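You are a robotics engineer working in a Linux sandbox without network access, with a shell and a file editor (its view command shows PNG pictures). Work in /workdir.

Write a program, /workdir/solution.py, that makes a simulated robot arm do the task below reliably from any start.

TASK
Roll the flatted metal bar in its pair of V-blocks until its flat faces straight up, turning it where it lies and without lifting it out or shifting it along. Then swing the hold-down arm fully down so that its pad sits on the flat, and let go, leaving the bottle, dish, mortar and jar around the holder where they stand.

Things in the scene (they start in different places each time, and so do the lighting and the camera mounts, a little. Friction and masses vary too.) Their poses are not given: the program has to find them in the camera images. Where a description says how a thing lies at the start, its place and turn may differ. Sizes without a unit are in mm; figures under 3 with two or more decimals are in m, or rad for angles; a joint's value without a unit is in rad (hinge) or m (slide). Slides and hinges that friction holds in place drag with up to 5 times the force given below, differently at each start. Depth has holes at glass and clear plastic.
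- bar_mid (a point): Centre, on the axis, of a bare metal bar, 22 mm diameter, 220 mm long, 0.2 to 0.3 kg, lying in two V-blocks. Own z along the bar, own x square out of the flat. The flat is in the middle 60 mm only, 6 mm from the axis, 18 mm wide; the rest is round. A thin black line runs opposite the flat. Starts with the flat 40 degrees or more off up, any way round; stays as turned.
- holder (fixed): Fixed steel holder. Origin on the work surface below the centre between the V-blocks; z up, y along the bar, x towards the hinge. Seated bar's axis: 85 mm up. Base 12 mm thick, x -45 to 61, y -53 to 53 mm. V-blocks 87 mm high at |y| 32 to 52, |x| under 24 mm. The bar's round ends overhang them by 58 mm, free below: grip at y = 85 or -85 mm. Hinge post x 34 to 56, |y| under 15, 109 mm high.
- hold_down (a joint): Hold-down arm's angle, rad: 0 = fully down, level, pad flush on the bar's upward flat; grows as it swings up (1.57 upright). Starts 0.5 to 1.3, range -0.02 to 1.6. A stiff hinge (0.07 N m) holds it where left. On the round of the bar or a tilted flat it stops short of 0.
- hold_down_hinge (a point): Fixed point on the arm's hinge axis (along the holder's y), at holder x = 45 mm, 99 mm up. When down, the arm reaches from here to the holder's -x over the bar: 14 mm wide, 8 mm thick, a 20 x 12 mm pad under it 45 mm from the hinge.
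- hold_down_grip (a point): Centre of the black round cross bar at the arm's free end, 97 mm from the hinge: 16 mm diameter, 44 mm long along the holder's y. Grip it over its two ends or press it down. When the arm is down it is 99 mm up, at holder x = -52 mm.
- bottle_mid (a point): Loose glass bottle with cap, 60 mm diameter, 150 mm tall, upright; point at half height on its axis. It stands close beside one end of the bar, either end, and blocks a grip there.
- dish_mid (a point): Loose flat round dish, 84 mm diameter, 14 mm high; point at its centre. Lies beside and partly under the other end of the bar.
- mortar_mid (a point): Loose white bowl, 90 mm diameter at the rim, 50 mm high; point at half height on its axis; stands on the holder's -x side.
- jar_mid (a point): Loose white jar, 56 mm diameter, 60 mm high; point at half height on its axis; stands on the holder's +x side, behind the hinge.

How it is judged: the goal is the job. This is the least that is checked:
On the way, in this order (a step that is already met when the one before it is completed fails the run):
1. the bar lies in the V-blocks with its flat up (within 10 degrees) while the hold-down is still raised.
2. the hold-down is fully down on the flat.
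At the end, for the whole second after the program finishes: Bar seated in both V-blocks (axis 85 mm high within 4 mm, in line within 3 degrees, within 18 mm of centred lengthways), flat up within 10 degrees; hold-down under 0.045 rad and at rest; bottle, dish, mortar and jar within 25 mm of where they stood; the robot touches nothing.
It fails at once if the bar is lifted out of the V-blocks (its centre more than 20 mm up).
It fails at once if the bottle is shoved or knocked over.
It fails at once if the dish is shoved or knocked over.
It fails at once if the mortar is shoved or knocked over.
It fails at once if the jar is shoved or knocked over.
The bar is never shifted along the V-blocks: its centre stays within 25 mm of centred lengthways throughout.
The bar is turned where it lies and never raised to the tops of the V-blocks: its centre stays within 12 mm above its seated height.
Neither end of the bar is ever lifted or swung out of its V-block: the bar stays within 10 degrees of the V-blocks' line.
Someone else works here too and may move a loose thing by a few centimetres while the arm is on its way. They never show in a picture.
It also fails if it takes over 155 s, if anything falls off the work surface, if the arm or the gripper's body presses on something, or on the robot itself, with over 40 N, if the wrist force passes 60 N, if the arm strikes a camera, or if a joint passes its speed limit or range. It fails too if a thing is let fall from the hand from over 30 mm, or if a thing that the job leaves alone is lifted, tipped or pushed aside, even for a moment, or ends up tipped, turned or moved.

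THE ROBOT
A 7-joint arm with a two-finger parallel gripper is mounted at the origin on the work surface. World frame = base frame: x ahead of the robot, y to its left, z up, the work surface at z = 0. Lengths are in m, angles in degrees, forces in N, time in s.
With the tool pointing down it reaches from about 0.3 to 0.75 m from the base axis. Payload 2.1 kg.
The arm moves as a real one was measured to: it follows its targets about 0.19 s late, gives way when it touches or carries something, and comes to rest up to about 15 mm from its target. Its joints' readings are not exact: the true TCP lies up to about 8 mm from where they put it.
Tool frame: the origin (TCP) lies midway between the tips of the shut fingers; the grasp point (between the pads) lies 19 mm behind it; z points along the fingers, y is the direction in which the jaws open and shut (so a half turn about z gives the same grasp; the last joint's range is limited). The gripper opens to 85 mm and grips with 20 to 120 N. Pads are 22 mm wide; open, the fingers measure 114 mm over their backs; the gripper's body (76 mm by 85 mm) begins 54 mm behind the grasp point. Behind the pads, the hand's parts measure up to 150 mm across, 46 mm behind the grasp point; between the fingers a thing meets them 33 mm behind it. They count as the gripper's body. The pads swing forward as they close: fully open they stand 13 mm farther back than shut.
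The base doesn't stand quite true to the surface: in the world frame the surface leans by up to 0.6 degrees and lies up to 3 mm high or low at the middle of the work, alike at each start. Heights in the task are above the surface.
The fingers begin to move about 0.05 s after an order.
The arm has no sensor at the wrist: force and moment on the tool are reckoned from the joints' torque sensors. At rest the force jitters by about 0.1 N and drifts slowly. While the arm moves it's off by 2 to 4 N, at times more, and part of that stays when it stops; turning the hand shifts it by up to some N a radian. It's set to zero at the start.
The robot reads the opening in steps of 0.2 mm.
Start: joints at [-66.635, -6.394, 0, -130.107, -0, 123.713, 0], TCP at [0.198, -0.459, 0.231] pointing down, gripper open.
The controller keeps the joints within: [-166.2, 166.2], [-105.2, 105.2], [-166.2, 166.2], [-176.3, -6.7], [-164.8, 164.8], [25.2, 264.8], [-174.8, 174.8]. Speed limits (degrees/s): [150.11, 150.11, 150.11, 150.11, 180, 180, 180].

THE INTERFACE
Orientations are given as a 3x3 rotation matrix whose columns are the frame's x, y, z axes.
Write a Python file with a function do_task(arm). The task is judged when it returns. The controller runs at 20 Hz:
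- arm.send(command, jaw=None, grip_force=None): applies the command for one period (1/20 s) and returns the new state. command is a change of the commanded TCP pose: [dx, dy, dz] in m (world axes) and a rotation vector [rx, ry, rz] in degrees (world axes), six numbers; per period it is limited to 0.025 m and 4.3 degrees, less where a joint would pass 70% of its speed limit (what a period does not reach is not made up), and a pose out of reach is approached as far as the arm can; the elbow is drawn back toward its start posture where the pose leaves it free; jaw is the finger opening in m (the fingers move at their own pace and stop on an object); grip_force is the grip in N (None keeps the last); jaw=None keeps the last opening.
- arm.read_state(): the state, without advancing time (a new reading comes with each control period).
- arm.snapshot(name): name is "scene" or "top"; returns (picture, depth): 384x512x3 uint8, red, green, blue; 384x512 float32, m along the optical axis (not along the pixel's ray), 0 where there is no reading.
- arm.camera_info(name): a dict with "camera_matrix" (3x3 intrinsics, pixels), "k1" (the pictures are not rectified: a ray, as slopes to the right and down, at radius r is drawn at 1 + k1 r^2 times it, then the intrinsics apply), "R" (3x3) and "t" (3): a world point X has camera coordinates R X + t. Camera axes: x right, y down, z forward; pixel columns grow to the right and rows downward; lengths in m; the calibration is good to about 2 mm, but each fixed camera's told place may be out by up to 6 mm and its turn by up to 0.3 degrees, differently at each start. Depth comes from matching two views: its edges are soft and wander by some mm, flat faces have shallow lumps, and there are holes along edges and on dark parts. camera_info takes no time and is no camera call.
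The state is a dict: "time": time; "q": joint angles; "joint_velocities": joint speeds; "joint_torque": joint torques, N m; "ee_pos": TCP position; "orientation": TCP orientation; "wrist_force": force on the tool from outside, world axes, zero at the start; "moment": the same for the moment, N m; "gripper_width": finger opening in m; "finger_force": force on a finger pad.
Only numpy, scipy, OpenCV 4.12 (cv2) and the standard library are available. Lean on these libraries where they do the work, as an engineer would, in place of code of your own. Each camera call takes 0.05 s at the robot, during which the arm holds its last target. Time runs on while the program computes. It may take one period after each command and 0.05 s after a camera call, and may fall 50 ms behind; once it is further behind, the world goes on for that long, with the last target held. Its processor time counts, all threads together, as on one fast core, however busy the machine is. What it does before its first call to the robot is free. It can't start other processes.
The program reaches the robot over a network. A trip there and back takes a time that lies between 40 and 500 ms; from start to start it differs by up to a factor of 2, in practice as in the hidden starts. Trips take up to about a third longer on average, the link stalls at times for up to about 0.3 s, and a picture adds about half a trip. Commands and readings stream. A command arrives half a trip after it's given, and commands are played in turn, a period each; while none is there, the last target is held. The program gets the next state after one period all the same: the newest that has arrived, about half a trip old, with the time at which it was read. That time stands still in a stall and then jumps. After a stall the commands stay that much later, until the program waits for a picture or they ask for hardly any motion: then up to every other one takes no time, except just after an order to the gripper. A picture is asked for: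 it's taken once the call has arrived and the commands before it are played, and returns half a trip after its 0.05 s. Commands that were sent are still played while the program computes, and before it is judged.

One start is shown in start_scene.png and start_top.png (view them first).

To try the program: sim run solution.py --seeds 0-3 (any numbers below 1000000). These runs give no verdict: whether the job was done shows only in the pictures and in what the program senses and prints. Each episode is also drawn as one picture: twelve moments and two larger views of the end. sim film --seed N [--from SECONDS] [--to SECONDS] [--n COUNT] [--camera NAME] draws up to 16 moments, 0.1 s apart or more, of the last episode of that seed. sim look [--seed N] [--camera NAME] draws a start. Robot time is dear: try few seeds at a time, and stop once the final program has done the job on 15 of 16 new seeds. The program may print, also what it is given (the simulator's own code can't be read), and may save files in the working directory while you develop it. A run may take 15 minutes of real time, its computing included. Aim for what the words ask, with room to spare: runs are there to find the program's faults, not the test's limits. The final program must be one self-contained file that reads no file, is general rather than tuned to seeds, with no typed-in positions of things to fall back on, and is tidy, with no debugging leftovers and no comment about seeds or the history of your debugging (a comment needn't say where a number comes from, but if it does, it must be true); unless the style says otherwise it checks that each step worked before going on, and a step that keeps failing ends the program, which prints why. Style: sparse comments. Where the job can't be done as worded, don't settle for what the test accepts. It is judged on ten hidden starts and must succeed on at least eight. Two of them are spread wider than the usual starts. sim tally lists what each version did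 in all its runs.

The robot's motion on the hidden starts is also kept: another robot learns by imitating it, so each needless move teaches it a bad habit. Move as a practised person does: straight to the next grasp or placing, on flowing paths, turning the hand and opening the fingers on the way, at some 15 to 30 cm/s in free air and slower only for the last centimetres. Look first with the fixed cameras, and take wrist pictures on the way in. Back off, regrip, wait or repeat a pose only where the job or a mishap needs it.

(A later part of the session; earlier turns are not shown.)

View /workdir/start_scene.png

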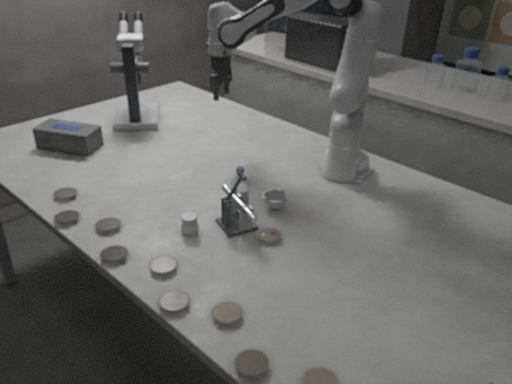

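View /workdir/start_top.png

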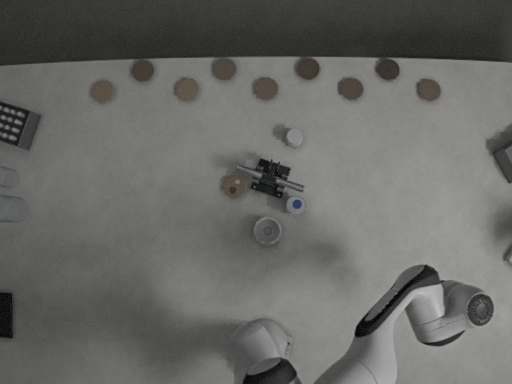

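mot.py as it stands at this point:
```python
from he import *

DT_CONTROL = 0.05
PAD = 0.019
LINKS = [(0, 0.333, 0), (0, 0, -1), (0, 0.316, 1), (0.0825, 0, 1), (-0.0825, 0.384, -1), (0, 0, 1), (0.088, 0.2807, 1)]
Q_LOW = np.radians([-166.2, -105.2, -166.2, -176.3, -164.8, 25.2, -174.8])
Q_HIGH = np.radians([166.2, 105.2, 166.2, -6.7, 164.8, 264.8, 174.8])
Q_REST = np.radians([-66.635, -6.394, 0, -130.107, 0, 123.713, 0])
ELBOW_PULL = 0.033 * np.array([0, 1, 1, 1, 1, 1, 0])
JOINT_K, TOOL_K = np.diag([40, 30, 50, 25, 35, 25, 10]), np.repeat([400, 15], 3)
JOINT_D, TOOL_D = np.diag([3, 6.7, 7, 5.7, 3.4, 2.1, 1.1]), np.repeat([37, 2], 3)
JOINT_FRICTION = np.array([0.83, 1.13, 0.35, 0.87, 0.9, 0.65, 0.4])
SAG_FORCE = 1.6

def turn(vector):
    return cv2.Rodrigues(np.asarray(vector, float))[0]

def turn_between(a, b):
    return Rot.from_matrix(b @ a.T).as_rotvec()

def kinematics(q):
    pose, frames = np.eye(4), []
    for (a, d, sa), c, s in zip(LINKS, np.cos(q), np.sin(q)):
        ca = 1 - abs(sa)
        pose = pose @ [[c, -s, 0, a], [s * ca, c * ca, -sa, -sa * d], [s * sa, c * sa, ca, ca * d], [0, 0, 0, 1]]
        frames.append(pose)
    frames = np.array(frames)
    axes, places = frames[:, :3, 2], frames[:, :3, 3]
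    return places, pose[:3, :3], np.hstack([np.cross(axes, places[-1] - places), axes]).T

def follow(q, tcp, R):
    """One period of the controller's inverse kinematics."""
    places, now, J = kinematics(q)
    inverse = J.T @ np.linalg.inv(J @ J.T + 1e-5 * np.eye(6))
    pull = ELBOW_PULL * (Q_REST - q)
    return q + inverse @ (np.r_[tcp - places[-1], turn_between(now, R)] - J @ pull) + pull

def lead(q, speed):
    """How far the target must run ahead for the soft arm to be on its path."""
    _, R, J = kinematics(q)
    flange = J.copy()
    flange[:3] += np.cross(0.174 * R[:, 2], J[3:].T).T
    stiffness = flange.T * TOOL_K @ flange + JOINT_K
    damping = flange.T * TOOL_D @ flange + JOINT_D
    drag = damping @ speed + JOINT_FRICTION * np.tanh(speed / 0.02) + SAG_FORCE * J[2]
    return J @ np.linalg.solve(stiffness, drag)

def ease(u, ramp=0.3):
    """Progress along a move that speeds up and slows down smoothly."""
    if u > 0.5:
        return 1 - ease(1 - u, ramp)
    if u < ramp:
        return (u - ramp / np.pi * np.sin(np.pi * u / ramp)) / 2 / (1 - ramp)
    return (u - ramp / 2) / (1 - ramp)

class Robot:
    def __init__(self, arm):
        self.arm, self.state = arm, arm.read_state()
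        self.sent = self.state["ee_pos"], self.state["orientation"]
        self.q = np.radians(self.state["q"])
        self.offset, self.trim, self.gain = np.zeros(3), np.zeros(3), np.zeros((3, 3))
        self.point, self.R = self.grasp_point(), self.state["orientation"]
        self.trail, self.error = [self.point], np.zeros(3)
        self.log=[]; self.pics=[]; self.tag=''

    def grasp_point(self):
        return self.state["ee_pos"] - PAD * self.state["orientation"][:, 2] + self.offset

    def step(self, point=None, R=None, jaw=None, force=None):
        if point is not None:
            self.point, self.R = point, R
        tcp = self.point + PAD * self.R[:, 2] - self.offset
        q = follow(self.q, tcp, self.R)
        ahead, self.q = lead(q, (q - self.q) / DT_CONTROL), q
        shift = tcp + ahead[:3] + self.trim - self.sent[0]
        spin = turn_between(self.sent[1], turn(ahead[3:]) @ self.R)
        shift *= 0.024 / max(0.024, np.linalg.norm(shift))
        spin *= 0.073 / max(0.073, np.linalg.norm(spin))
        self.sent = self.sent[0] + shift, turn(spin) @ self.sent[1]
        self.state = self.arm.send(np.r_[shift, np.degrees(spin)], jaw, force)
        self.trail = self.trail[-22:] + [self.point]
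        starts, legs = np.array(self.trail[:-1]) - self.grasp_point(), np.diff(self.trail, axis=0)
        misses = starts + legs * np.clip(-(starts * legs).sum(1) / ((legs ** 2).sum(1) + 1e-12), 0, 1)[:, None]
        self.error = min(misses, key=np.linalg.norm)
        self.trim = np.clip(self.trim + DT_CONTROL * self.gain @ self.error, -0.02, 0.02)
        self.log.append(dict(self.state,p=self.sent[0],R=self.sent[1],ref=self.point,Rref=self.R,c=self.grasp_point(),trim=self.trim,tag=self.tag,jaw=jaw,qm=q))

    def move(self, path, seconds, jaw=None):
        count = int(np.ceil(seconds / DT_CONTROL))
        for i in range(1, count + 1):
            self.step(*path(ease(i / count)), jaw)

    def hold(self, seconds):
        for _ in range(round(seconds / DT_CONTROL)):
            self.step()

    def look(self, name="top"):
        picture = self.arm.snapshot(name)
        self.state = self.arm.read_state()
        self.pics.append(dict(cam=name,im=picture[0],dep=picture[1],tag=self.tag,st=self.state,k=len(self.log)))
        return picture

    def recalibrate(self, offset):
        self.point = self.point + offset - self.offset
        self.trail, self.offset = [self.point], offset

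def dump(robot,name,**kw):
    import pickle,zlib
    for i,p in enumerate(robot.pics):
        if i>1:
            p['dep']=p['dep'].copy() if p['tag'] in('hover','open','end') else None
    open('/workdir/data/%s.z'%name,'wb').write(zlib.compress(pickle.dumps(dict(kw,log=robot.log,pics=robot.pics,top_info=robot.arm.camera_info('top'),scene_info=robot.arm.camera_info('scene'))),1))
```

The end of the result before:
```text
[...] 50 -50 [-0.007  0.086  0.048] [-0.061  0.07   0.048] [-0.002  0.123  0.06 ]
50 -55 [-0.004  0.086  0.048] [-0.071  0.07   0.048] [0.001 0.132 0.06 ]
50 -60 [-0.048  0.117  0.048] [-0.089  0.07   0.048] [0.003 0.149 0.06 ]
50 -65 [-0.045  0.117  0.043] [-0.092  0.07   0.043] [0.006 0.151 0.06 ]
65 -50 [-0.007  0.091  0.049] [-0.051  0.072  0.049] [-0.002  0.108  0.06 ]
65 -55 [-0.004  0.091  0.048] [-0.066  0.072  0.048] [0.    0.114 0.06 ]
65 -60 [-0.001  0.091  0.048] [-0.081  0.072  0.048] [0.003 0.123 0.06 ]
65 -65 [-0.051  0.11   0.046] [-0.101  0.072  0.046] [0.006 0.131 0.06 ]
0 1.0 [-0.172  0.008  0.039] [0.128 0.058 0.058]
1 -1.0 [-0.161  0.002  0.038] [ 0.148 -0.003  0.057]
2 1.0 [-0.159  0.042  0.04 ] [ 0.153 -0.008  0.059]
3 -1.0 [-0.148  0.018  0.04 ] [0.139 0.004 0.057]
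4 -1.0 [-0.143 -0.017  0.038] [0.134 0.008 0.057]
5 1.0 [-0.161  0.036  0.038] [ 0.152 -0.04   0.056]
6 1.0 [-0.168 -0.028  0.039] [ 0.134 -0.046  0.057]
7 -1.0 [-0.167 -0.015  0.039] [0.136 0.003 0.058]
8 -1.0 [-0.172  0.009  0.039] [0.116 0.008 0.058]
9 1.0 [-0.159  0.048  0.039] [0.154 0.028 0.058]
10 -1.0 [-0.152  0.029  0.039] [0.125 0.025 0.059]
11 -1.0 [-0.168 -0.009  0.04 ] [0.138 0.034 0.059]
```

```bash
cd /workdir; cat > solution.py <<'E'
"""Roll a flatted bar flat-up in its V-blocks, then press the hold-down onto the flat.

Angles about the bar are in degrees from straight up, positive towards the hinge.
"""
import cv2
import numpy as np
from scipy import ndimage, optimize, special
from scipy.spatial.transform import Rotation

UP = np.array([0.0, 0.0, 1.0])
PERIOD = 0.05

BAR_Z, BAR_RADIUS, FLAT_HALF_ARC = 0.085, 0.011, np.degrees(np.arccos(6 / 11))
BLOCK_Y, GRIP_Y = 0.042, 0.087
HINGE, LEVER = np.array([0.045, 0.0, 0.099]), 0.097

TIP_AHEAD = 0.019
MAX_TILT = 55
JAW_WIDE, JAW_LOOSE, GRIP_FORCE = 0.06, 0.05, 40
SEATING = 0.004
ROLL_SPEED = 42


class Failure(Exception):
    pass


def turn(vector):
    return Rotation.from_rotvec(vector).as_matrix()


def turn_between(a, b):
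    return Rotation.from_matrix(b @ a.T).as_rotvec()


def wrap(angle):
    return (angle + 180) % 360 - 180


def radial(angle):
    return np.array([np.sin(np.radians(angle)), 0.0, np.cos(np.radians(angle))])


# ---------------------------------------------------------------- the arm

# Modified DH rows (a, d, sin alpha); the last reaches to the TCP.
LINKS = [(0, 0.333, 0), (0, 0, -1), (0, 0.316, 1), (0.0825, 0, 1), (-0.0825, 0.384, -1), (0, 0, 1),
         (0.088, 0.2807, 1)]
FLANGE_TO_TCP = 0.174
Q_LOW = np.radians([-160, -99, -160, -170, -158, 32, -168])
Q_HIGH = np.radians([160, 99, 160, -42, 158, 258, 168])
Q_REST = np.radians([-66.635, -6.394, 0, -130.107, 0, 123.713, 0])

# Model of the arm's controller, matched to logged free-air motion.
ELBOW_PULL = 0.033 * np.array([0, 1, 1, 1, 1, 1, 0])
JOINT_STIFFNESS, TOOL_STIFFNESS = np.diag([40, 30, 50, 25, 35, 25, 10]), np.repeat([400, 15], 3)
JOINT_DAMPING, TOOL_DAMPING = np.diag([3, 6.7, 7, 5.7, 3.4, 2.1, 1.1]), np.repeat([37, 2], 3)
JOINT_FRICTION = np.array([0.83, 1.13, 0.35, 0.87, 0.9, 0.65, 0.4])
SAG_FORCE = 1.6


def kinematics(q):
    """Link origins, tool orientation and Jacobian."""
    pose, frames = np.eye(4), []
    for (a, d, sa), c, s in zip(LINKS, np.cos(q), np.sin(q)):
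        ca = 1 - abs(sa)
        pose = pose @ [[c, -s, 0, a], [s * ca, c * ca, -sa, -sa * d], [s * sa, c * sa, ca, ca * d], [0, 0, 0, 1]]
        frames.append(pose)
    axes, places = np.array(frames)[:, :3, 2:].transpose(2, 0, 1)
    return places, pose[:3, :3], np.hstack([np.cross(axes, places[-1] - places), axes]).T


def follow(q, point, R):
    """One period of the controller's inverse kinematics, for a grasp point."""
    places, now, J = kinematics(q)
    miss = np.r_[point + TIP_AHEAD * R[:, 2] - places[-1], turn_between(now, R)]
    pull = ELBOW_PULL * (Q_REST - q)
    return q + pull + J.T @ np.linalg.solve(J @ J.T + 1e-5 * np.eye(6), miss - J @ pull)


def comfortable(q):
    wrist = kinematics(q)[0][5]
    return (q > Q_LOW).all() and (q < Q_HIGH).all() and np.hypot(*wrist[:2]) > 0.27 and wrist[2] > 0.16


def lead(q, speed):
    """How far the target must run ahead for the soft arm to stay on its path."""
    _, R, J = kinematics(q)
    flange = J.copy()
    flange[:3] += np.cross(FLANGE_TO_TCP * R[:, 2], J[3:].T).T
    stiffness = flange.T * TOOL_STIFFNESS @ flange + JOINT_STIFFNESS
    damping = flange.T * TOOL_DAMPING @ flange + JOINT_DAMPING
    drag = damping @ speed + JOINT_FRICTION * np.tanh(speed / 0.02) + SAG_FORCE * J[2]
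    return J @ np.linalg.solve(stiffness, drag)


def ease(u, ramp=0.28):
    if u > 0.5:
        return 1 - ease(1 - u, ramp)
    if u < ramp:
        return (u - ramp / np.pi * np.sin(np.pi * u / ramp)) / 2 / (1 - ramp)
    return (u - ramp / 2) / (1 - ramp)


def bezier(*points):
    n = len(points) - 1
    return lambda u: special.comb(n, range(n + 1)) * u ** np.arange(n + 1) * (1 - u) ** np.arange(n, -1, -1) @ points


def timed(path, speed, spin, shortest=0.3):
    """Poses, one a period, along path(0..1); speed(u) in m/s and spin in degrees/s are the peaks."""
    us = np.linspace(0, 1, 41)
    poses = [path(u) for u in us]
    costs = [max(np.linalg.norm(b[0] - a[0]) / speed(u), np.degrees(np.linalg.norm(turn_between(a[1], b[1]))) / spin)
             for u, a, b in zip(us, poses, poses[1:])]
    clock = np.r_[0, np.cumsum(np.array(costs) + 1e-9)]
    count = int(np.ceil(max(clock[-1] / 0.72, shortest) / PERIOD))
    return [path(np.interp(ease(i / count) * clock[-1], clock, us)) for i in range(1, count + 1)]


class Robot:
    """Moves the grasp point, in the world as the top camera sees it."""

    def __init__(self, arm):
        self.arm, self.state = arm, arm.read_state()
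        self.sent = self.state["ee_pos"], self.state["orientation"]
        self.q = np.radians(self.state["q"])
        self.offset = np.zeros(3)
        self.point, self.R = self.where(), self.state["orientation"]

    def where(self):
        return self.state["ee_pos"] - TIP_AHEAD * self.state["orientation"][:, 2] + self.offset

    def correct(self, change):
        self.offset, self.point = self.offset + change, self.point + change

    def step(self, jaw=None):
        q = follow(self.q, self.point - self.offset, self.R)
        ahead, self.q = lead(q, (q - self.q) / PERIOD), q
        shift = self.point - self.offset + TIP_AHEAD * self.R[:, 2] + ahead[:3] - self.sent[0]
        spin = turn_between(self.sent[1], turn(ahead[3:]) @ self.R)
        shift *= 0.024 / max(0.024, np.linalg.norm(shift))
        spin *= 0.073 / max(0.073, np.linalg.norm(spin))
        self.sent = self.sent[0] + shift, turn(spin) @ self.sent[1]
        self.state = self.arm.send(np.r_[shift, np.degrees(spin)], jaw, None if jaw is None else GRIP_FORCE)

    def play(self, poses, jaw=None):
        for self.point, self.R in poses:
            self.step(jaw)
            jaw = None
            if np.linalg.norm(self.state["wrist_force"]) > 35:
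                raise Failure("the hand is pressing on something")

    def shift(self, change, jaw=None):
        start, R = self.point, self.R
        self.play(timed(lambda u: (start + u * change, R), lambda u: 0.1, 1), jaw)

    def hold(self, seconds, jaw=None):
        self.play([(self.point, self.R)] * round(seconds / PERIOD), jaw)

    def look(self):
        self.hold(0.15)
        view = self.arm.snapshot("top")
        self.state = self.arm.read_state()
        return view


# ---------------------------------------------------------------- finding things

class Camera:
    def __init__(self, info):
        self.K, self.k1 = np.array(info["camera_matrix"]), info["k1"]
        self.R, self.t = np.array(info["R"]), np.array(info["t"])
        self.origin = -self.R.T @ self.t
        pixels = np.mgrid[:384, :512][::-1].reshape(2, -1).T.astype(float)
        slopes = cv2.undistortPoints(pixels[:, None], self.K, np.array([self.k1, 0, 0, 0]))
        self.rays = np.dstack([slopes.reshape(384, 512, 2), np.ones((384, 512))]) @ self.R

    def cloud(self, depth):
        return self.origin + self.rays * depth[..., None]

    def project(self, points):
        p = points @ self.R.T + self.t
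        s = p[..., :2] / p[..., 2:]
        return s * (1 + self.k1 * (s * s).sum(-1, keepdims=True)) * self.K.diagonal()[:2] + self.K[:2, 2]

    def sample(self, image, points):
        uv = self.project(points).astype(np.float32)
        return cv2.remap(image, uv[..., 0], uv[..., 1], cv2.INTER_CUBIC)


def sharpened(picture):
    grey = picture.mean(2, dtype=np.float32)
    sharp = grey.copy()
    for _ in range(3):
        sharp += grey - cv2.GaussianBlur(sharp, (5, 5), 0.55)
    return sharp


def find_bar(points):
    """Centre and direction of the 220 mm run among the points at the bar's height."""
    def support(pair):
        a, b = pair
        across = np.array([a[1] - b[1], b[0] - a[0]]) / np.linalg.norm(b - a)
        return ((abs((points - a) @ across) < BAR_RADIUS) & (np.linalg.norm(points - (a + b) / 2, axis=1) < 0.13)).sum()

    if len(points) < 150:
        raise Failure("no bar in sight")
    pairs = points[np.random.default_rng(0).integers(len(points), size=(1200, 2))]
    pairs = pairs[abs(np.linalg.norm(pairs[:, 1] - pairs[:, 0], axis=1) - 0.18) < 0.04]
    if not len(pairs):
        raise Failure("no bar in sight")
    a, b = max(pairs, key=support)
    centre, along = (a + b) / 2, (b - a) / np.linalg.norm(b - a)
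    for _ in range(4):
        s, t = (points - centre) @ along, (points - centre) @ [along[1], -along[0]]
        near = (abs(t) < 0.018) & (abs(s) < 0.15)
        middle = np.percentile(s[near], [1, 99]).mean()
        centre = centre + middle * along
        ends = points[near & (abs(s - middle) > 0.06)]
        along = np.linalg.svd(ends - ends.mean(0), full_matrices=False)[2][0]
        centre = ends.mean(0) + along * ((centre - ends.mean(0)) @ along)
    return centre, along


class Holder:
    """The holder's frame, the hold-down's angle and the bar's free end (+1 or -1)."""

    def __init__(self, camera, picture, depth):
        self.camera = camera
        cloud, grey = camera.cloud(depth), sharpened(picture)
        area = (depth > 0) & (abs(cloud[..., 0] - 0.53) < 0.3) & (abs(cloud[..., 1]) < 0.45)
        table = cloud[area & (abs(cloud[..., 2]) < 0.018)][::5]
        plane = np.linalg.lstsq(np.c_[table[:, :2], np.ones(len(table))], table[:, 2], rcond=None)[0]
        height = cloud[..., 2] - cloud[..., :2] @ plane[:2] - plane[2]
        labels = ndimage.label(area & (height > 0.075) & (height < 0.105))[0]
        centre, along = find_bar(cloud[(labels > 0) & (np.bincount(labels.ravel())[labels] > 25)][:, :2])
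        self.bar_centre = self.origin = np.r_[centre, centre @ plane[:2] + plane[2]]
        self.frame = turn([plane[1], -plane[0], 0]) @ [[along[1], along[0], 0], [-along[0], along[1], 0], [0, 0, 1]]

        # The dark base reaches farther out on the hinge's side.
        ledge = np.array([[[0.054, side * y, 0.012] for y in np.arange(0.025, 0.047, 0.003)] for side in (1, -1)])
        ahead, behind = (np.median(camera.sample(grey, self.world(ledge * [side, 1, 1]))) for side in (1, -1))
        if behind < ahead:
            self.frame = self.frame * [-1, -1, 1]
        for _ in range(3):
            self.fit_base(grey)

        self.lever = self.lever_angle(depth, 0.125)
        local, colour = self.local(cloud), picture.astype(float)
        tall = area & (abs(local[..., 2] - 0.145) < 0.025) & (abs(abs(local[..., 1]) - 0.12) < 0.07)
        tall &= abs(local[..., 0]) < 0.13
        cap = tall & (colour[..., 2] > 1.25 * colour[..., 0] + 5)
        cap = cap if cap.sum() > 8 else tall
        if cap.sum() < 8 or self.lever is None:
            raise Failure("the bottle or the hold-down is not in sight")
        self.end = -np.sign(np.median(local[cap][:, 1]))

    def world(self, points):
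        return self.origin + np.asarray(points) @ self.frame.T

    def local(self, points):
        return (points - self.origin) @ self.frame

    def fit_base(self, grey):
        """Moves the frame onto the base plate's edges."""
        runs = [(0, x, y) for x in (-0.045, 0.061) for y in (-0.044, -0.030, 0.030, 0.044)]
        runs += [(0, -0.045, y) for y in (-0.015, 0, 0.015)]
        runs += [(1, y, x) for y in (-0.053, 0.053) for x in (-0.035, 0.036, 0.050)]
        across, along = np.linspace(-0.007, 0.007, 57), np.linspace(-0.007, 0.007, 15)
        rows, misses = [], []
        for axis, edge, place in runs:
            out, side = np.eye(3)[axis] * np.sign(edge), np.eye(3)[1 - axis]
            p = out * abs(edge) + side * place
            p[2] = 0 if (self.local(self.camera.origin) - p) @ out > 0 else 0.012
            patch = self.camera.sample(grey, self.world(p + along[:, None, None] * side + across[:, None] * out))
            rise = ndimage.gaussian_filter1d(patch.mean(0), 3, order=1)
            weight = np.maximum(rise - rise.max() / 2, 0) + 1e-9
            trust = np.sqrt(np.clip(rise.max() / 3, 0, 1))
            rows.append(trust * np.array([out[0], out[1], np.cross(p, out)[2], 1]))
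            misses.append(trust * (weight @ across) / weight.sum())
        x, y, yaw, _ = optimize.least_squares(lambda v: np.array(rows) @ v - misses, np.zeros(4),
                                              loss="cauchy", f_scale=0.0006).x
        self.origin, self.frame = self.world([x, y, 0]), self.frame @ turn(yaw * UP)

    def lever_angle(self, depth, above):
        x, y, z = (self.local(self.camera.cloud(depth)[depth > 0]) - HINGE).T
        knob = (abs(y) < 0.022) & (abs(np.hypot(x, z) - 0.095) < 0.02) & (z > above - HINGE[2]) & (x < 0.01)
        return np.median(np.arctan2(z[knob], -x[knob])) if knob.sum() > 8 else None


def hand_points(width):
    """Points on the fingers and the front of the hand, in the tool frame."""
    half = 500 * width
    back = 57.2 - np.sqrt(57.5 ** 2 - (half - 5.6) ** 2)
    inner, outer = (half + 7.6, -44.5 - back), (half + 25.6, -51 - back)
    links = [((half + 3.7, -back), (half + 3.7, -40 - back), 7.5, 22), ((half + 8, -20 - back), inner, 8, 18),
             (inner, outer, 12, 24), ((13.2, -101.6), inner, 10, 38), (outer, (61.6, -107.6), 11, 16),
             ((0, -88), (0, -125), 76, 60)]
    points = []
    for a, b, thick, wide in links:
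        length = np.linalg.norm(np.subtract(b, a))
        u = np.subtract(b, a) / length
        spans = (0, length), (-thick / 2, thick / 2), (-wide / 2, wide / 2)
        s, t, x = np.meshgrid(*(np.linspace(lo, hi, int((hi - lo) / 1.5) + 2) for lo, hi in spans))
        shell = (s == 0) | (s == s.max()) | (abs(t) == t.max()) | (abs(x) == x.max())
        s, t, x = s[shell], t[shell], x[shell]
        points.append(np.c_[x, a[0] + s * u[0] + t * u[1], a[1] + s * u[1] - t * u[0]] / 1000)
    points = np.vstack(points)
    return np.vstack([points, points * [1, -1, 1]])


def hand_offset(camera, picture, empty, state, rise):
    """Where the black fingers are seen, less where the joints put them; None if they are not seen."""
    zoom, half, margin = 3, 40, 27
    local = hand_points(state["gripper_width"])
    corner = np.round(camera.project(state["ee_pos"])).astype(int) - half
    window = np.s_[corner[1]:corner[1] + 2 * half, corner[0]:corner[0] + 2 * half]
    uv = camera.project(state["ee_pos"] + local @ state["orientation"].T) - corner
    uv = np.clip(np.round((uv + 0.5) * zoom - 0.5).astype(int), 0, 2 * half * zoom - 1)

    def outline(part):
        mask = np.zeros((2 * half * zoom,) * 2, np.uint8)
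        mask[uv[part, 1], uv[part, 0]] = 1
        return cv2.morphologyEx(mask, cv2.MORPH_CLOSE, np.ones((3, 3)))

    fingers, rest = outline(local[:, 2] > -0.06), outline(local[:, 2] <= -0.06)
    outside = cv2.dilate(fingers, np.ones((13, 13))) & (1 - fingers) & (1 - cv2.dilate(rest, np.ones((9, 9))))
    inside = fingers & cv2.dilate(outside, np.ones((11, 11)))
    template = (inside.astype(np.float32) - outside)[margin:-margin, margin:-margin]

    grey, before = picture[window].mean(2), empty[window].mean(2)
    level = np.median(before)
    dark = np.clip((0.42 - grey / level) / 0.15, -1, 1)
    dark[(before < 0.5 * level) & (dark > 0)] = 0
    dark = cv2.resize(dark.astype(np.float32), None, fx=zoom, fy=zoom)
    _, match, _, peak = cv2.minMaxLoc(cv2.matchTemplate(dark, template, cv2.TM_CCORR) / abs(template).sum())
    if match < 0.35:
        return None
    ray = state["ee_pos"] - camera.origin
    offset = camera.R[:2].T @ (np.array(peak) - margin) / zoom * (camera.R[2] @ ray) / camera.K[0, 0]
    return offset + ray * (rise - offset[2]) / ray[2]


# ---------------------------------------------------------------- gripping and rolling

class Grip:
    """Hand poses on the bar's free end. Leaning out over that end leaves the bar in view."""

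    def __init__(self, holder, robot):
        self.holder = holder
        slid = np.clip(holder.local(holder.bar_centre)[1] * holder.end, -0.002, 0.006)
        self.centre = holder.world([0, holder.end * (GRIP_Y + slid), BAR_Z])
        options = []
        for self.slope in (50, 62, 74):
            self.low, self.high = self.tilt_range(robot)
            options.append((min(self.high - self.low, 95), -self.slope, self.low, self.high))
            if self.high - self.low >= 95:
                break
        span, slope, self.low, self.high = max(options)
        self.slope = -slope
        if span < 40:
            raise Failure("the bar is out of reach")

    def pose(self, tilt, back=0.0, slope=None):
        slope, end = np.radians(slope or self.slope), self.holder.end
        y, z = np.array([end, 0, 0]), -np.array([0, end * np.cos(slope), np.sin(slope)])
        R = self.holder.frame @ turn([0, np.radians(tilt), 0]) @ np.c_[np.cross(y, z), y, z]
        return self.centre - back * R[:, 2], R

    def tilt_of(self, R):
        x, _, z = self.holder.end * R[:, 1] @ self.holder.frame
        return np.degrees(np.arctan2(-z, x))

    def jaw_axis(self, tilt):
        return self.holder.frame @ radial(tilt + 90)

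    def flight(self, robot, tilt, back):
        """Path from the start, over the things, down to beside the bar."""
        start, R0 = robot.point, robot.R
        goal, R1 = self.pose(tilt, back)
        yaw = (turn_between(R0, self.pose(0, slope=90)[1])[2] + 1.8) % (2 * np.pi) - 1.8
        lean = R1.T @ turn_between(turn(yaw * UP) @ R0, R1)
        crossing = self.holder.local(start)[1] * self.holder.end < 0
        over = np.r_[start[:2] + 0.75 * (goal - start)[:2], 0.42 if crossing else 0.24]
        curve = bezier(start, (2 * start + over) / 3 + [0, 0, 0.02], over,
                       goal + 0.1 * self.holder.frame @ radial(tilt / 2), goal)
        return lambda u: (curve(u), turn(yaw * min(1, 1.1 * u) * UP) @ R0 @ turn(lean * u * u))

    def tilt_range(self, robot):
        q, path = robot.q, self.flight(robot, -15, 0)
        for u in np.r_[np.linspace(0, 1, 30), 1, 1]:
            q = follow(q, *path(u))
        limits = []
        for tilts in (range(-15, -MAX_TILT - 1, -5), range(-15, MAX_TILT + 1, 5)):
            reached, now = -15, q
            for tilt in tilts:
                last, pose = now, self.pose(tilt)
                now = follow(follow(follow(now, *pose), *pose), *pose)
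                if not comfortable(now) or abs(now - last).max() > np.radians(13):
                    break
                reached = tilt
            limits.append(reached)
        return limits

    def reachable(self, robot, path):
        q = robot.q
        for u in np.linspace(0, 1, 40):
            q = follow(q, *path(u))
            if (q < Q_LOW).any() or (q > Q_HIGH).any():
                return False
        return True


class Job:
    def __init__(self, arm):
        self.robot, self.camera = Robot(arm), Camera(arm.camera_info("top"))
        self.empty, depth = arm.snapshot("top")
        self.holder = Holder(self.camera, self.empty, depth)
        self.grip = Grip(self.holder, self.robot)
        self.tilt, self.seats = 0.0, []

    def reach_in(self, tilt):
        robot, grip, back = self.robot, self.grip, 0.035
        for first in range(round(tilt), min(round(tilt), -15) - 1, -8):
            path = grip.flight(robot, first, back)
            if grip.reachable(robot, path):
                break
        robot.play(timed(path, lambda u: np.interp(u, [0.75, 1], [0.3, 0.12]), 65), JAW_WIDE)
        for _ in range(3):
            offset = hand_offset(self.camera, robot.look()[0], self.empty, robot.state, self.holder.origin[2])
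            if offset is not None:
                break
        else:
            raise Failure("the fingers are not in sight")
        robot.correct(offset)
        aside, goal = robot.point - grip.pose(first, back)[0], self.aim(tilt) - grip.centre

        def path(u):
            point, R = grip.pose(first + u * (tilt - first), back * (1 - u))
            return point + aside * (1 - u) ** 2 + goal * u, R

        robot.play(timed(path, lambda u: 0.07, ROLL_SPEED), JAW_LOOSE)
        self.tilt = tilt

    def aim(self, tilt):
        # A shade high, so that the lower pad touches first: that disturbs the bar least.
        axis = self.grip.jaw_axis(tilt)
        return self.grip.centre + 0.0008 * axis * axis[2]

    def swing(self, tilt, point):
        robot, start, origin = self.robot, self.tilt, self.robot.point
        robot.play(timed(lambda u: (origin + u * (point - origin), self.grip.pose(start + u * (tilt - start))[1]),
                         lambda u: 0.05, ROLL_SPEED, 0.4))
        self.tilt = tilt

    def take(self):
        """Centres the jaws, since an off-centre grip rolls the bar, then closes and seats it."""
        robot, axis = self.robot, self.grip.jaw_axis(self.tilt)
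        slack = np.interp(abs(self.tilt), [10, 40], [0.0012, 0.002])
        for _ in range(3):
            robot.look()
            miss = (self.aim(self.tilt) - robot.where()) @ axis
            if abs(miss) < slack:
                break
            if abs(miss) > 0.015:
                raise Failure("the hand does not get to the bar")
            robot.shift(miss * axis)
        robot.hold(0.4, jaw=0)
        robot.shift(self.grip.centre - SEATING * UP - robot.point)
        view = robot.look()
        if abs(robot.state["gripper_width"] - 2 * BAR_RADIUS) > 0.004:
            raise Failure("the fingers missed the bar")
        self.note_seat()
        return view

    def note_seat(self):
        axis = self.grip.jaw_axis(self.grip.tilt_of(self.robot.state["orientation"]))
        self.seats.append(np.r_[axis, (self.robot.where() - self.grip.centre) @ axis])

    def release(self):
        """Lets go, and learns where the bar's axis is from where the held bar kept the hand."""
        self.robot.hold(0.25, jaw=JAW_LOOSE)
        seats, doubt = np.array(self.seats), np.diag([1.5, 1.5, 4.0]) ** 2
        axes, misses = seats[:, :3], seats[:, 3]
        self.robot.correct(-doubt @ axes.T @ np.linalg.solve(axes @ doubt @ axes.T + np.eye(len(seats)), misses))
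        self.seats = []

    def roll(self, angle):
        self.swing(self.tilt + angle, self.robot.point)
E
cat > hx.py <<'E'

# ---- harness
import pickle, zlib, inspect
LOG=[];PICS=[];EXTRA={}
def _tag():
    f=inspect.currentframe(); n=[]
    while f:
        n.append(f.f_code.co_name); f=f.f_back
    return next((x for x in n if x in('reach_in','take','release','roll','swing','press','clamp')),'main')
class Spy:
    def __init__(s,arm): s.a=arm; s.robot=None
    def read_state(s): return s.a.read_state()
    def camera_info(s,n): return s.a.camera_info(n)
    def send(s,c,j=None,f=None):
        st=s.a.send(c,j,f); r=ROB[0]
        LOG.append(dict(st,p=r.sent[0],R=r.sent[1],ref=r.point,Rref=r.R,c=st['ee_pos']-.019*st['orientation'][:,2]+r.offset,trim=r.offset,tag=_tag(),jaw=j,qm=r.q)); return st
    def snapshot(s,n):
        v=s.a.snapshot(n); st=s.a.read_state(); r=ROB[0]
        PICS.append(dict(cam=n,im=v[0],dep=v[1].astype(np.float16) if PICS else v[1],tag=_tag() if PICS else 'start',st=st,k=len(LOG),ref=r.point,c=st['ee_pos']-.019*st['orientation'][:,2]+r.offset)); return v
ROB=[]; _ri=Robot.__init__
def _init(s,a): ROB.append(s); _ri(s,a)
Robot.__init__=_init
HOL=[]; _hi=Holder.__init__
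def _hinit(s,*a): HOL.append(s); _hi(s,*a)
Holder.__init__=_hinit
def save(arm,pre):
    h=HOL[0]; name='%s_%03d_%03d'%(pre,round(h.origin[0]*1e3),round(h.origin[1]*1e3+500)); print(name)
    open('/workdir/data/%s.z'%name,'wb').write(zlib.compress(pickle.dumps(dict(EXTRA,log=LOG,pics=PICS,o=h.origin,F=h.frame,end=h.end,q=h.lever,top_info=arm.camera_info('top'))),1))
E
cat > sweep.py <<'E'
def do_task(arm):
    try:
        J=Job(Spy(arm)); g=J.grip; print(g.slope,g.low,g.high,J.holder.end,J.holder.lever)
        sg=1 if int(J.holder.origin[0]*1000)%2 else -1
        r0=g.low if sg>0 else g.high; n=int((g.high-g.low)//18); J.reach_in(r0); tot=0
        while True:
            J.take()
            for j in range(n):
                J.roll(sg*18); J.robot.look(); J.note_seat(); tot+=18
            J.release(); print((J.robot.offset@J.holder.frame*1e3).round(1))
            if tot>=430: break
            J.swing(r0,J.aim(r0))
    finally: save(arm,'e5')
E
cat > tp.py <<'E'
from solution import *; import time
np.set_printoptions(suppress=True,linewidth=200,precision=2)
class R: q=Q_REST; R=kinematics(Q_REST)[1]; point=kinematics(Q_REST)[0][-1]+[0,0,.019]
HP=hand_points(.06)[::25]+[0,0,.019]
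def obst(end):
    P=[[0,y,.085,.011] for y in np.arange(-.11,.111,.01)]+[[-.052,-end*.104,z,.03+.03] for z in (.06,.09,.12)]+[[.045-.097*np.cos(a),y,.099+.097*np.sin(a),.008] for a in np.arange(.5,1.31,.1) for y in(-.02,0,.02)]+[[x,y,.08,.008] for x in(-.02,.02) for y in(-.046,.046)]
    return np.array(P)
for x in (.4,.52,.64):
 for y in (-.22,.22):
  for yaw in (-32,32):
   for end in (1,-1):
    h=Holder.__new__(Holder); h.origin=h.bar_centre=np.array([x,y,0]); h.frame=turn(UP*np.radians(yaw)); h.end=end; t=time.process_time()
    try: g=Grip(h,R)
    except Failure as e: print(x,y,yaw,end,e); continue
    t=time.process_time()-t; out=''
    for tilt in (g.low,g.high):
        for first in range(round(tilt), min(round(tilt), -15) - 1, -8):
            path=g.flight(R,first,.035); ok=g.reachable(R,path)
            if ok: break
        P=timed(path,lambda u: np.interp(u,[.75,1],[.3,.12]),65); O=obst(end); cl=[];q=R.q;v=0
        for p,Rm in P:
            L=h.local(p+HP@Rm.T); cl.append((np.linalg.norm(L[:,None]-O[:,:3],axis=2)-O[:,3]).min()); q2=follow(q,p,Rm); v=max(v,abs(q2-q).max()*20*57.3); q=q2
        cl=np.array(cl); far=np.array([np.linalg.norm(p-P[-1][0])>.06 for p,_ in P])
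        out+=' | first %3d %d T%.1f clear %2.0f/%2.0f v%3.0f zmax %.2f'%(first,ok,len(P)/20,cl.min()*1e3,cl[far].min()*1e3,v,max(p[2] for p,_ in P))
    print(x,'%5.2f %3d %2d'%(y,yaw,end),g.slope,g.low,g.high,'%.2f'%t,out)
E
python3 tp.py
```

```text
0.4 -0.22 -32  1 50 -55 55 0.02  | first -55 1 T3.0 clear 21/38 v128 zmax 0.32 | first  55 1 T3.6 clear 21/32 v 44 zmax 0.32
0.4 -0.22 -32 -1 50 -55 55 0.02  | first -55 1 T1.9 clear 21/66 v117 zmax 0.25 | first  55 1 T2.2 clear 21/59 v 95 zmax 0.25
0.4 -0.22 32 1 the bar is out of reach
0.4 -0.22  32 -1 50 -55 50 0.02  | first -55 1 T2.0 clear 21/63 v 63 zmax 0.25 | first  34 1 T2.0 clear 21/56 v106 zmax 0.25
0.4  0.22 -32  1 50 -55 50 0.02  | first -55 1 T4.5 clear 17/17 v 89 zmax 0.32 | first  34 1 T4.5 clear 21/30 v 71 zmax 0.33
0.4 0.22 -32 -1 the bar is out of reach
0.4  0.22  32  1 50 -55 55 0.02  | first -55 1 T4.5 clear 21/38 v 75 zmax 0.32 | first  55 1 T5.1 clear  2/ 2 v 55 zmax 0.32
0.4  0.22  32 -1 50 -55 55 0.02  | first -55 1 T3.4 clear 21/71 v100 zmax 0.25 | first  55 1 T3.6 clear 21/47 v 84 zmax 0.25
0.52 -0.22 -32  1 50 -55 40 0.02  | first -55 1 T3.2 clear 21/37 v 93 zmax 0.32 | first  32 1 T3.5 clear 21/21 v 48 zmax 0.33
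0.52 -0.22 -32 -1 50 -55 55 0.02  | first -55 1 T2.0 clear 21/65 v143 zmax 0.25 | first  47 1 T2.4 clear 21/58 v 82 zmax 0.25
0.52 -0.22  32  1 50 -30 55 0.03  | first -30 1 T4.3 clear 21/49 v483 zmax 0.33 | first  55 1 T4.9 clear 21/40 v 44 zmax 0.32
0.52 -0.22  32 -1 74 -55 35 0.04  | first -55 1 T2.2 clear 25/53 v 61 zmax 0.25 | first  27 1 T2.5 clear 25/49 v 95 zmax 0.25
0.52  0.22 -32  1 74 -55 35 0.04  | first -55 1 T4.7 clear 13/13 v 66 zmax 0.32 | first  27 1 T4.7 clear 25/25 v 68 zmax 0.33
0.52 0.22 -32 -1 the bar is out of reach
0.52  0.22  32  1 50 -55 55 0.02  | first -55 1 T4.6 clear 21/42 v154 zmax 0.32 | first  47 1 T5.1 clear 11/11 v 55 zmax 0.32
0.52  0.22  32 -1 50 -55 40 0.02  | first -55 1 T3.6 clear 21/64 v 80 zmax 0.25 | first  32 1 T3.8 clear 21/51 v 90 zmax 0.25
0.64 -0.22 -32  1 62 -55 10 0.04  | first -55 1 T3.5 clear 23/33 v 86 zmax 0.32 | first   2 1 T3.6 clear 18/18 v 46 zmax 0.33
0.64 -0.22 -32 -1 50 -55 35 0.04  | first -55 1 T2.4 clear 21/68 v158 zmax 0.25 | first  27 1 T2.5 clear 21/61 v 74 zmax 0.25
0.64 -0.22  32  1 74 -55 55 0.04  | first -55 0 T4.4 clear 25/42 v1152 zmax 0.25 | first  55 1 T4.6 clear 11/11 v 47 zmax 0.25
0.64 -0.22  32 -1 74 -55 -5 0.02  | first -55 1 T3.1 clear 25/52 v 43 zmax 0.32 | first -13 1 T3.2 clear 25/51 v 45 zmax 0.33
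0.64  0.22 -32  1 74 -55 0 0.02  | first -55 1 T4.9 clear 14/14 v 52 zmax 0.32 | first  -8 1 T4.9 clear  3/ 3 v 61 zmax 0.33
0.64  0.22 -32 -1 50 -45 55 0.02  | first -45 0 T3.7 clear 21/70 v813 zmax 0.25 | first  55 1 T3.8 clear 21/66 v 56 zmax 0.25
0.64  0.22  32  1 50 -55 35 0.04  | first -55 1 T4.8 clear 21/45 v102 zmax 0.32 | first  27 1 T5.1 clear 21/23 v 55 zmax 0.33
0.64  0.22  32 -1 62 -55 10 0.04  | first -55 1 T3.9 clear 23/68 v 78 zmax 0.25 | first   2 1 T4.0 clear 23/62 v 66 zmax 0.25
```

```bash
cd /workdir; python3 - <<'E'
s=open('solution.py').read()
a=s.index('def timed'); b=s.index('class Robot')
s=s[:a]+'''def rehearse(q, path, count=40):
    """Poses along path(0..1) and the joint angles that the arm would take there."""
    poses, joints = [path(u) for u in np.linspace(0, 1, count + 1)], []
    for pose in poses:
        q = follow(q, *pose)
        joints.append(q)
    return poses, np.array(joints)


'''+s[b:]
a=s.index('    def shift('); b=s.index('    def hold(')
s=s[:a]+'''    def move(self, path, speed, spin=60, jaw=None):
        """Runs along path(0..1) within speed (m/s; several values are spread along it) and spin (degrees/s)."""
        poses, joints = rehearse(self.q, path)
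        us = np.linspace(0, 1, len(poses))
        speeds = np.interp(us[1:], np.linspace(0, 1, np.size(speed)), np.atleast_1d(speed))
        costs = np.max([np.linalg.norm(np.diff([p for p, _ in poses], axis=0), axis=1) / speeds,
                        [np.linalg.norm(turn_between(a[1], b[1])) / np.radians(spin) for a, b in zip(poses, poses[1:])],
                        np.degrees(abs(np.diff(joints, axis=0)).max(1)) / JOINT_SPEED], axis=0)
        clock = np.r_[0, np.cumsum(ndimage.gaussian_filter1d(costs, 1.5) + 1e-9)]
        count = int(np.ceil(max(clock[-1] / 0.72, 0.3) / PERIOD))
        self.play((path(np.interp(ease(i / count) * clock[-1], clock, us)) for i in range(1, count + 1)), jaw)

    def shift(self, change, speed=0.05):
        start, R = self.point, self.R
        self.play((start + ease(u) * change, R) for u in np.arange(1, 7) / 6)

'''.replace(", speed=0.05","")+s[b:]
s=s.replace("ROLL_SPEED = 42","ROLL_SPEED, JOINT_SPEED = 42, 75")
a=s.index('    def flight('); b=s.index('class Job')
s=s[:a]+'''    def flight(self, robot, tilt, back, lift):
        """Path from the start to beside the bar, arching by lift."""
        start, R0 = robot.point, robot.R
        goal, R1 = self.pose(tilt, back)
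        yaw = (turn_between(R0, self.pose(0, slope=90)[1])[2] + 1.8) % (2 * np.pi) - 1.8
        lean = R1.T @ turn_between(turn(yaw * UP) @ R0, R1)
        early, late = (np.r_[start[:2] + part * (goal - start)[:2], start[2] + rise * lift]
                       for part, rise in ((0.3, 0.3), (0.85, 1)))
        curve = bezier(start, early, late, goal + (0.08 + lift / 3) * self.holder.frame @ radial(tilt / 2), goal)
        return lambda u: (curve(u), turn(yaw * (1 - (1 - u) ** 1.3) * UP) @ R0 @ turn(lean * u * u))

    def tilt_range(self, robot):
        """The run of tilts that the arm can take with room in its joints."""
        for middle in (0, 30, -30):
            q = rehearse(robot.q, self.flight(robot, middle, 0, 0.05), 25)[1][-1]
            if comfortable(q):
                break
        else:
            return 0, 0
        limits = []
        for way in (-1, 1):
            tilt, now = middle, follow(q, *self.pose(middle))
            while way * tilt < MAX_TILT:
                last, pose = now, self.pose(tilt + 5 * way)
                now = follow(follow(follow(now, *pose), *pose), *pose)
                if not comfortable(now) or abs(now - last).max() > np.radians(13):
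                    break
                tilt += 5 * way
            limits.append(tilt)
        return limits

    def way_in(self, robot, tilt, back):
        """The lowest clear flight, and the tilt nearest the wanted one at which it can end."""
        hand = hand_points(JAW_WIDE)[::40] + [0, 0, TIP_AHEAD]
        balls = self.holder.obstacles()
        for first in np.linspace(tilt, (self.low + self.high) / 2, 7):
            for lift in (0, 0.07, 0.14, 0.21, 0.28):
                path = self.flight(robot, first, back, lift)
                poses, joints = rehearse(robot.q, path)
                points = np.vstack([self.holder.local(p + hand @ R.T) for p, R in poses
                                    if np.linalg.norm(p - poses[-1][0]) > 0.08])
                if (spatial.distance.cdist(points, balls[:, :3]) - balls[:, 3]).min() > 0.04:
                    break
            else:
                continue
            if all(map(comfortable, joints[20::2])) and abs(np.diff(joints, axis=0)).max() < np.radians(10):
                return path, first
        raise Failure("found no clear way to the bar")


'''+s[b:]
a=s.index("        for first in range(round(tilt)"); b=s.index("        for _ in range(3):\n            offset")
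s=s[:a]+'''        path, first = grip.way_in(robot, tilt, back)
        robot.move(path, [0.3, 0.3, 0.3, 0.3, 0.12], 65, JAW_WIDE)
'''+s[b:]
s=s.replace("robot.play(timed(path, lambda u: 0.07, ROLL_SPEED), JAW_LOOSE)","robot.move(path, 0.07, ROLL_SPEED, JAW_LOOSE)")
s=s.replace('''        robot.play(timed(lambda u: (origin + u * (point - origin), self.grip.pose(start + u * (tilt - start))[1]),
                         lambda u: 0.05, ROLL_SPEED, 0.4))''','''        robot.move(lambda u: (origin + u * (point - origin), self.grip.pose(start + u * (tilt - start))[1]),
                   0.05, ROLL_SPEED)''')
s=s.replace("optimize, special","optimize, spatial, special")
s=s.replace('''        self.end = -np.sign(np.median(local[cap][:, 1]))
''','''        self.bottle = np.median(local[cap], axis=0)
        self.end = -np.sign(self.bottle[1])
''')
s=s.replace('''    def fit_base(''','''    def on_lever(self, angle, reach, above=0.0):
        return HINGE + reach * radial(np.degrees(angle) - 90) + above * radial(np.degrees(angle))

    def obstacles(self):
        """Balls (x, y, z, radius) around the bar, the hold-down and the bottle, which may yet be moved."""
        return np.array([[0, y, BAR_Z, BAR_RADIUS] for y in np.linspace(-0.11, 0.11, 12)]
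                        + [[*self.on_lever(self.lever, r), 0.025] for r in (0, 0.03, 0.06, LEVER)]
                        + [[*self.bottle[:2], z, 0.055] for z in (0.06, 0.11)])

    def fit_base(''')
open('solution.py','w').write(s)
E
cat > tp.py <<'E'
from solution import *; import time
np.set_printoptions(suppress=True,linewidth=200,precision=2)
class R(Robot):
    def __init__(s): s.q=Q_REST; s.R=kinematics(Q_REST)[1]; s.point=kinematics(Q_REST)[0][-1]+[0,0,.019]
    def play(s,P,jaw=None): s.P=list(P)
r=R()
for x in (.4,.46,.54,.64):
 for y in (-.22,0,.22):
  for yaw in (-32,32):
   for end in (1,-1):
    h=Holder.__new__(Holder); h.origin=h.bar_centre=np.array([x,y,0]); h.frame=turn(UP*np.radians(yaw)); h.end=end; t=time.process_time(); h.lever=1.2; h.bottle=np.array([-.052,-end*.104,.15])
    try: g=Grip(h,r)
    except Failure as e: print(x,y,yaw,end,e); continue
    t=time.process_time()-t; out=''
    for tilt in (g.low,g.high):
        t1=time.process_time()
        try: path,first=g.way_in(r,tilt,.035)
        except Failure as e: out+=' | NOWAY'; continue
        t1=time.process_time()-t1; r.move(path,[.3,.3,.3,.3,.12],65); P=r.P; q=r.q;v=0
        for p,Rm in P: q2=follow(q,p,Rm); v=max(v,abs(q2-q).max()*20*57.3); q=q2
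        out+=' | first %3d T%.1f v%3.0f zmax %.2f cpu %.2f'%(first,len(P)/20,v,max(p[2] for p,_ in P),t1)
    print(x,'%5.2f %3d %2d'%(y,yaw,end),g.slope,g.low,g.high,'%.2f'%t,out)
E
python3 tp.py
```

```text
0.4 -0.22 -32  1 50 -55 55 0.02  | first -55 T3.4 v 78 zmax 0.30 cpu 0.04 | first  55 T3.6 v 48 zmax 0.30 cpu 0.03
0.4 -0.22 -32 -1 50 -55 55 0.01  | first -55 T2.2 v 76 zmax 0.25 cpu 0.01 | first  55 T2.4 v 75 zmax 0.25 cpu 0.01
0.4 -0.22  32  1 50 -10 55 0.04  | first  22 T4.7 v 65 zmax 0.31 cpu 0.21 | first  55 T4.9 v 49 zmax 0.30 cpu 0.03
0.4 -0.22  32 -1 50 -55 50 0.01  | first -55 T2.0 v 59 zmax 0.25 cpu 0.01 | first  32 T2.2 v 75 zmax 0.25 cpu 0.03
0.4  0.00 -32  1 50 -55 55 0.01  | first -55 T4.2 v 72 zmax 0.34 cpu 0.04 | first  55 T4.0 v 60 zmax 0.30 cpu 0.03
0.4  0.00 -32 -1 50 -5 55 0.03  | first   0 T2.4 v 74 zmax 0.25 cpu 0.02 | first  55 T2.6 v 69 zmax 0.25 cpu 0.01
0.4  0.00  32  1 50 -5 55 0.04  | first  20 T4.7 v 47 zmax 0.34 cpu 0.24 | first  55 T5.0 v 42 zmax 0.34 cpu 0.04
0.4  0.00  32 -1 50 -55 55 0.01  | first -55 T2.6 v 67 zmax 0.25 cpu 0.01 | first  55 T2.9 v 75 zmax 0.25 cpu 0.01
0.4  0.22 -32  1 50 -55 50 0.01  | first -55 T5.2 v 63 zmax 0.34 cpu 0.04 | first  32 T4.8 v 70 zmax 0.34 cpu 0.13
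0.4  0.22 -32 -1 62 -5 55 0.03  | NOWAY | first  55 T3.4 v 58 zmax 0.25 cpu 0.01
0.4  0.22  32  1 50 -55 55 0.01  | NOWAY | first  55 T5.3 v 60 zmax 0.37 cpu 0.06
0.4  0.22  32 -1 50 -55 55 0.01  | first -55 T3.5 v 78 zmax 0.25 cpu 0.01 | first  55 T3.6 v 74 zmax 0.25 cpu 0.01
0.46 -0.22 -32  1 50 -55 55 0.01  | first -55 T3.4 v 77 zmax 0.30 cpu 0.03 | first  45 T3.8 v 52 zmax 0.34 cpu 0.08
0.46 -0.22 -32 -1 50 -55 55 0.01  | first -55 T2.5 v 75 zmax 0.25 cpu 0.01 | first  55 T2.5 v 75 zmax 0.25 cpu 0.01
0.46 -0.22  32  1 50 -15 55 0.03  | first   8 T4.7 v 73 zmax 0.31 cpu 0.11 | first  55 T4.9 v 47 zmax 0.30 cpu 0.03
0.46 -0.22  32 -1 62 -55 40 0.02  | first -55 T2.1 v 53 zmax 0.25 cpu 0.01 | first  32 T2.5 v 74 zmax 0.25 cpu 0.02
0.46  0.00 -32  1 50 -55 55 0.01  | first -55 T4.2 v 72 zmax 0.34 cpu 0.04 | first  45 T4.2 v 63 zmax 0.34 cpu 0.08
0.46  0.00 -32 -1 50 -40 55 0.01  | first -16 T2.8 v 74 zmax 0.25 cpu 0.04 | first  55 T2.8 v 68 zmax 0.25 cpu 0.01
0.46  0.00  32  1 50 -40 55 0.01  | first  -8 T4.5 v 72 zmax 0.31 cpu 0.11 | first  55 T5.0 v 40 zmax 0.34 cpu 0.04
0.46  0.00  32 -1 50 -55 55 0.01  | first -55 T2.8 v 64 zmax 0.25 cpu 0.01 | first  45 T3.2 v 74 zmax 0.25 cpu 0.02
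0.46  0.22 -32  1 62 -55 40 0.03  | first -55 T5.0 v 62 zmax 0.34 cpu 0.04 | first  32 T4.9 v 65 zmax 0.34 cpu 0.08
0.46  0.22 -32 -1 50 -15 55 0.03  | first   8 T3.5 v 74 zmax 0.25 cpu 0.05 | first  55 T3.5 v 56 zmax 0.25 cpu 0.01
0.46  0.22  32  1 50 -55 55 0.01  | first -36 T4.8 v 73 zmax 0.27 cpu 0.04 | first  55 T5.4 v 61 zmax 0.37 cpu 0.06
0.46  0.22  32 -1 50 -55 55 0.01  | first -55 T3.6 v 77 zmax 0.25 cpu 0.01 | first  45 T3.9 v 74 zmax 0.25 cpu 0.02
0.54 -0.22 -32  1 62 -55 35 0.04  | first -55 T3.5 v 75 zmax 0.30 cpu 0.03 | first  27 T3.7 v 53 zmax 0.34 cpu 0.08
0.54 -0.22 -32 -1 50 -55 55 0.01  | first -55 T2.8 v 75 zmax 0.25 cpu 0.01 | first  45 T2.5 v 74 zmax 0.25 cpu 0.02
0.54 -0.22  32  1 74 -55 55 0.04  | first  -9 T4.4 v 54 zmax 0.31 cpu 0.10 | first  55 T4.8 v 45 zmax 0.34 cpu 0.04
0.54 -0.22  32 -1 74 -55 30 0.03  | first -55 T2.4 v 62 zmax 0.25 cpu 0.01 | first  22 T2.6 v 74 zmax 0.25 cpu 0.02
0.54  0.00 -32  1 74 -55 40 0.04  | first -55 T4.3 v 72 zmax 0.34 cpu 0.04 | first  32 T4.2 v 58 zmax 0.34 cpu 0.08
0.54  0.00 -32 -1 50 -55 55 0.01  | first -45 T3.7 v 80 zmax 0.25 cpu 0.02 | first  55 T2.9 v 67 zmax 0.25 cpu 0.01
0.54  0.00  32  1 50 -55 55 0.01  | first -27 T4.8 v 77 zmax 0.25 cpu 0.04 | first  55 T5.0 v 41 zmax 0.34 cpu 0.04
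0.54  0.00  32 -1 74 -55 40 0.04  | first -55 T3.0 v 75 zmax 0.25 cpu 0.01 | first  32 T3.2 v 74 zmax 0.25 cpu 0.02
0.54  0.22 -32  1 74 -55 30 0.03  | first -55 T5.3 v 60 zmax 0.37 cpu 0.05 | first  22 T5.2 v 55 zmax 0.38 cpu 0.09
0.54  0.22 -32 -1 74 -10 55 0.03  | first -10 T3.5 v 60 zmax 0.25 cpu 0.01 | first  55 T3.5 v 61 zmax 0.25 cpu 0.01
0.54  0.22  32  1 50 -55 55 0.01  | first -55 T4.9 v 71 zmax 0.25 cpu 0.01 | first  45 T5.4 v 61 zmax 0.38 cpu 0.10
0.54  0.22  32 -1 62 -55 35 0.04  | first -55 T3.9 v 76 zmax 0.25 cpu 0.01 | first  27 T3.9 v 74 zmax 0.25 cpu 0.02
0.64 -0.22 -32  1 62 -55 10 0.03  | first -55 T3.6 v 74 zmax 0.30 cpu 0.03 | first   4 T3.9 v 56 zmax 0.34 cpu 0.08
0.64 -0.22 -32 -1 50 -55 35 0.03  | first -55 T3.1 v 76 zmax 0.25 cpu 0.01 | first  27 T2.5 v 73 zmax 0.25 cpu 0.02
0.64 -0.22  32  1 74 -55 55 0.04  | first -27 T4.3 v 76 zmax 0.25 cpu 0.04 | first  55 T4.7 v 49 zmax 0.30 cpu 0.03
0.64 -0.22  32 -1 74 -55 -5 0.04  | first -55 T2.8 v 52 zmax 0.25 cpu 0.01 | first  -9 T2.9 v 74 zmax 0.25 cpu 0.02
0.64  0.00 -32  1 74 -55 15 0.04  | first -55 T4.5 v 63 zmax 0.34 cpu 0.05 | first   9 T4.8 v 48 zmax 0.38 cpu 0.11
0.64  0.00 -32 -1 62 -55 55 0.03  | first -18 T3.1 v 73 zmax 0.25 cpu 0.05 | first  55 T3.1 v 75 zmax 0.25 cpu 0.01
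0.64  0.00  32  1 50 -55 55 0.01  | first -55 T5.0 v 77 zmax 0.25 cpu 0.01 | first  55 T5.0 v 53 zmax 0.34 cpu 0.05
0.64  0.00  32 -1 74 -55 20 0.04  | first -55 T3.2 v 76 zmax 0.25 cpu 0.01 | first   7 T3.4 v 70 zmax 0.25 cpu 0.03
0.64  0.22 -32  1 74 -55 0 0.04  | first -55 T5.5 v 51 zmax 0.37 cpu 0.05 | NOWAY
0.64  0.22 -32 -1 50 -45 55 0.01  | first  -3 T3.9 v 75 zmax 0.25 cpu 0.06 | first  55 T3.9 v 56 zmax 0.25 cpu 0.01
0.64  0.22  32  1 50 -55 35 0.03  | first -55 T4.8 v 74 zmax 0.25 cpu 0.01 | first  27 T5.2 v 67 zmax 0.34 cpu 0.10
0.64  0.22  32 -1 62 -55 10 0.03  | first -55 T4.0 v 75 zmax 0.25 cpu 0.01 | first   4 T4.0 v 70 zmax 0.25 cpu 0.02
```

```bash
cd /workdir; sed -i 's/for first in np.linspace(tilt, (self.low + self.high) \/ 2, 7):/for first in sorted(np.r_[tilt, self.low:self.high:8], key=lambda t: abs(t - tilt)):/' solution.py; python3 tp.py | grep -c NOWAY; cat solution.py hx.py sweep.py > exp.py; sim run exp.py --seeds 8-9; sim run exp.py --seeds 6-6
```

```text
0
seed 8: ran (68.75 s, 0.64 s of it while the program computed)
  peaks (forces smoothed over 0.04 s; joint_speed as a share of its limit): {'wrist_N': 6.45, 'joint_speed': 0.43}
  printed:
    50 -55 55 -1.0 0.8451196179650098
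    [-3.4 -5.1  6.7]
    [-3.  -5.1  6.9]
    [-2.9 -5.1  6.9]
    [-2.9 -5.1  6.8]
    e5_445_583
seed 9: ran (69.08 s, 0.61 s of it while the program computed)
  peaks (forces smoothed over 0.04 s; joint_speed as a share of its limit): {'wrist_N': 7.76, 'joint_speed': 0.43}
  printed:
    50 -55 55 1.0 0.5762099311334555
    [ 0.9 -0.8  0.1]
    [ 0.2 -0.8 -0.5]
    [-0.5 -0.8 -0.8]
    [-1.  -0.8 -1.1]
    e5_589_516
seed 8 drawn, picture: /workdir/pics/film_21_8.png
seed 9 drawn, picture: /workdir/pics/film_21_9.png
2 run
seed 6: stopped at 38.98 s: the program stopped with an error, or used up its computing time (38.98 s, 0.15 s of it while the program computed)
  peaks (forces smoothed over 0.04 s; joint_speed as a share of its limit): {'wrist_N': 21.86, 'joint_speed': 0.51}
  printed:
    Traceback (most recent call last):
      File "/workdir/exp.py", line 560, in do_task
        J.swing(r0,J.aim(r0))
        ~~~~~~~^^^^^^^^^^^^^^
      File "/workdir/exp.py", line 483, in swing
        robot.move(lambda u: (origin + u * (point - origin), self.grip.pose(start + u * (tilt - start))[1]),
        ~~~~~~~~~~^^^^^^^^^^^^^^^^^^^^^^^^^^^^^^^^^^^^^^^^^^^^^^^^^^^^^^^^^^^^^^^^^^^^^^^^^^^^^^^^^^^^^^^^^^
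      File "/workdir/exp.py", line 162, in move
        self.play((path(np.interp(ease(i / count) * clock[-1], clock, us)) for i in range(1, count + 1)), jaw)
        ~~~~~~~~~^^^^^^^^^^^^^^^^^^^^^^^^^^^^^^^^^^^^^^^^^^^^^^^^^^^^^^^^^^^^^^^^^^^^^^^^^^^^^^^^^^^^^^^^^^^^^
      File "/workdir/exp.py", line 150, in play
        raise Failure("the hand is pressing on something")
    program.Failure: the hand is pressing on something
    50 -55 45 1.0 0.8751685433315607
    [-5.7 -0.5 -1.6]
    [-6.1 -0.5 -1.3]
    e5_533_549
seed 6 drawn, picture: /workdir/pics/film_22_6.png
1 run
```

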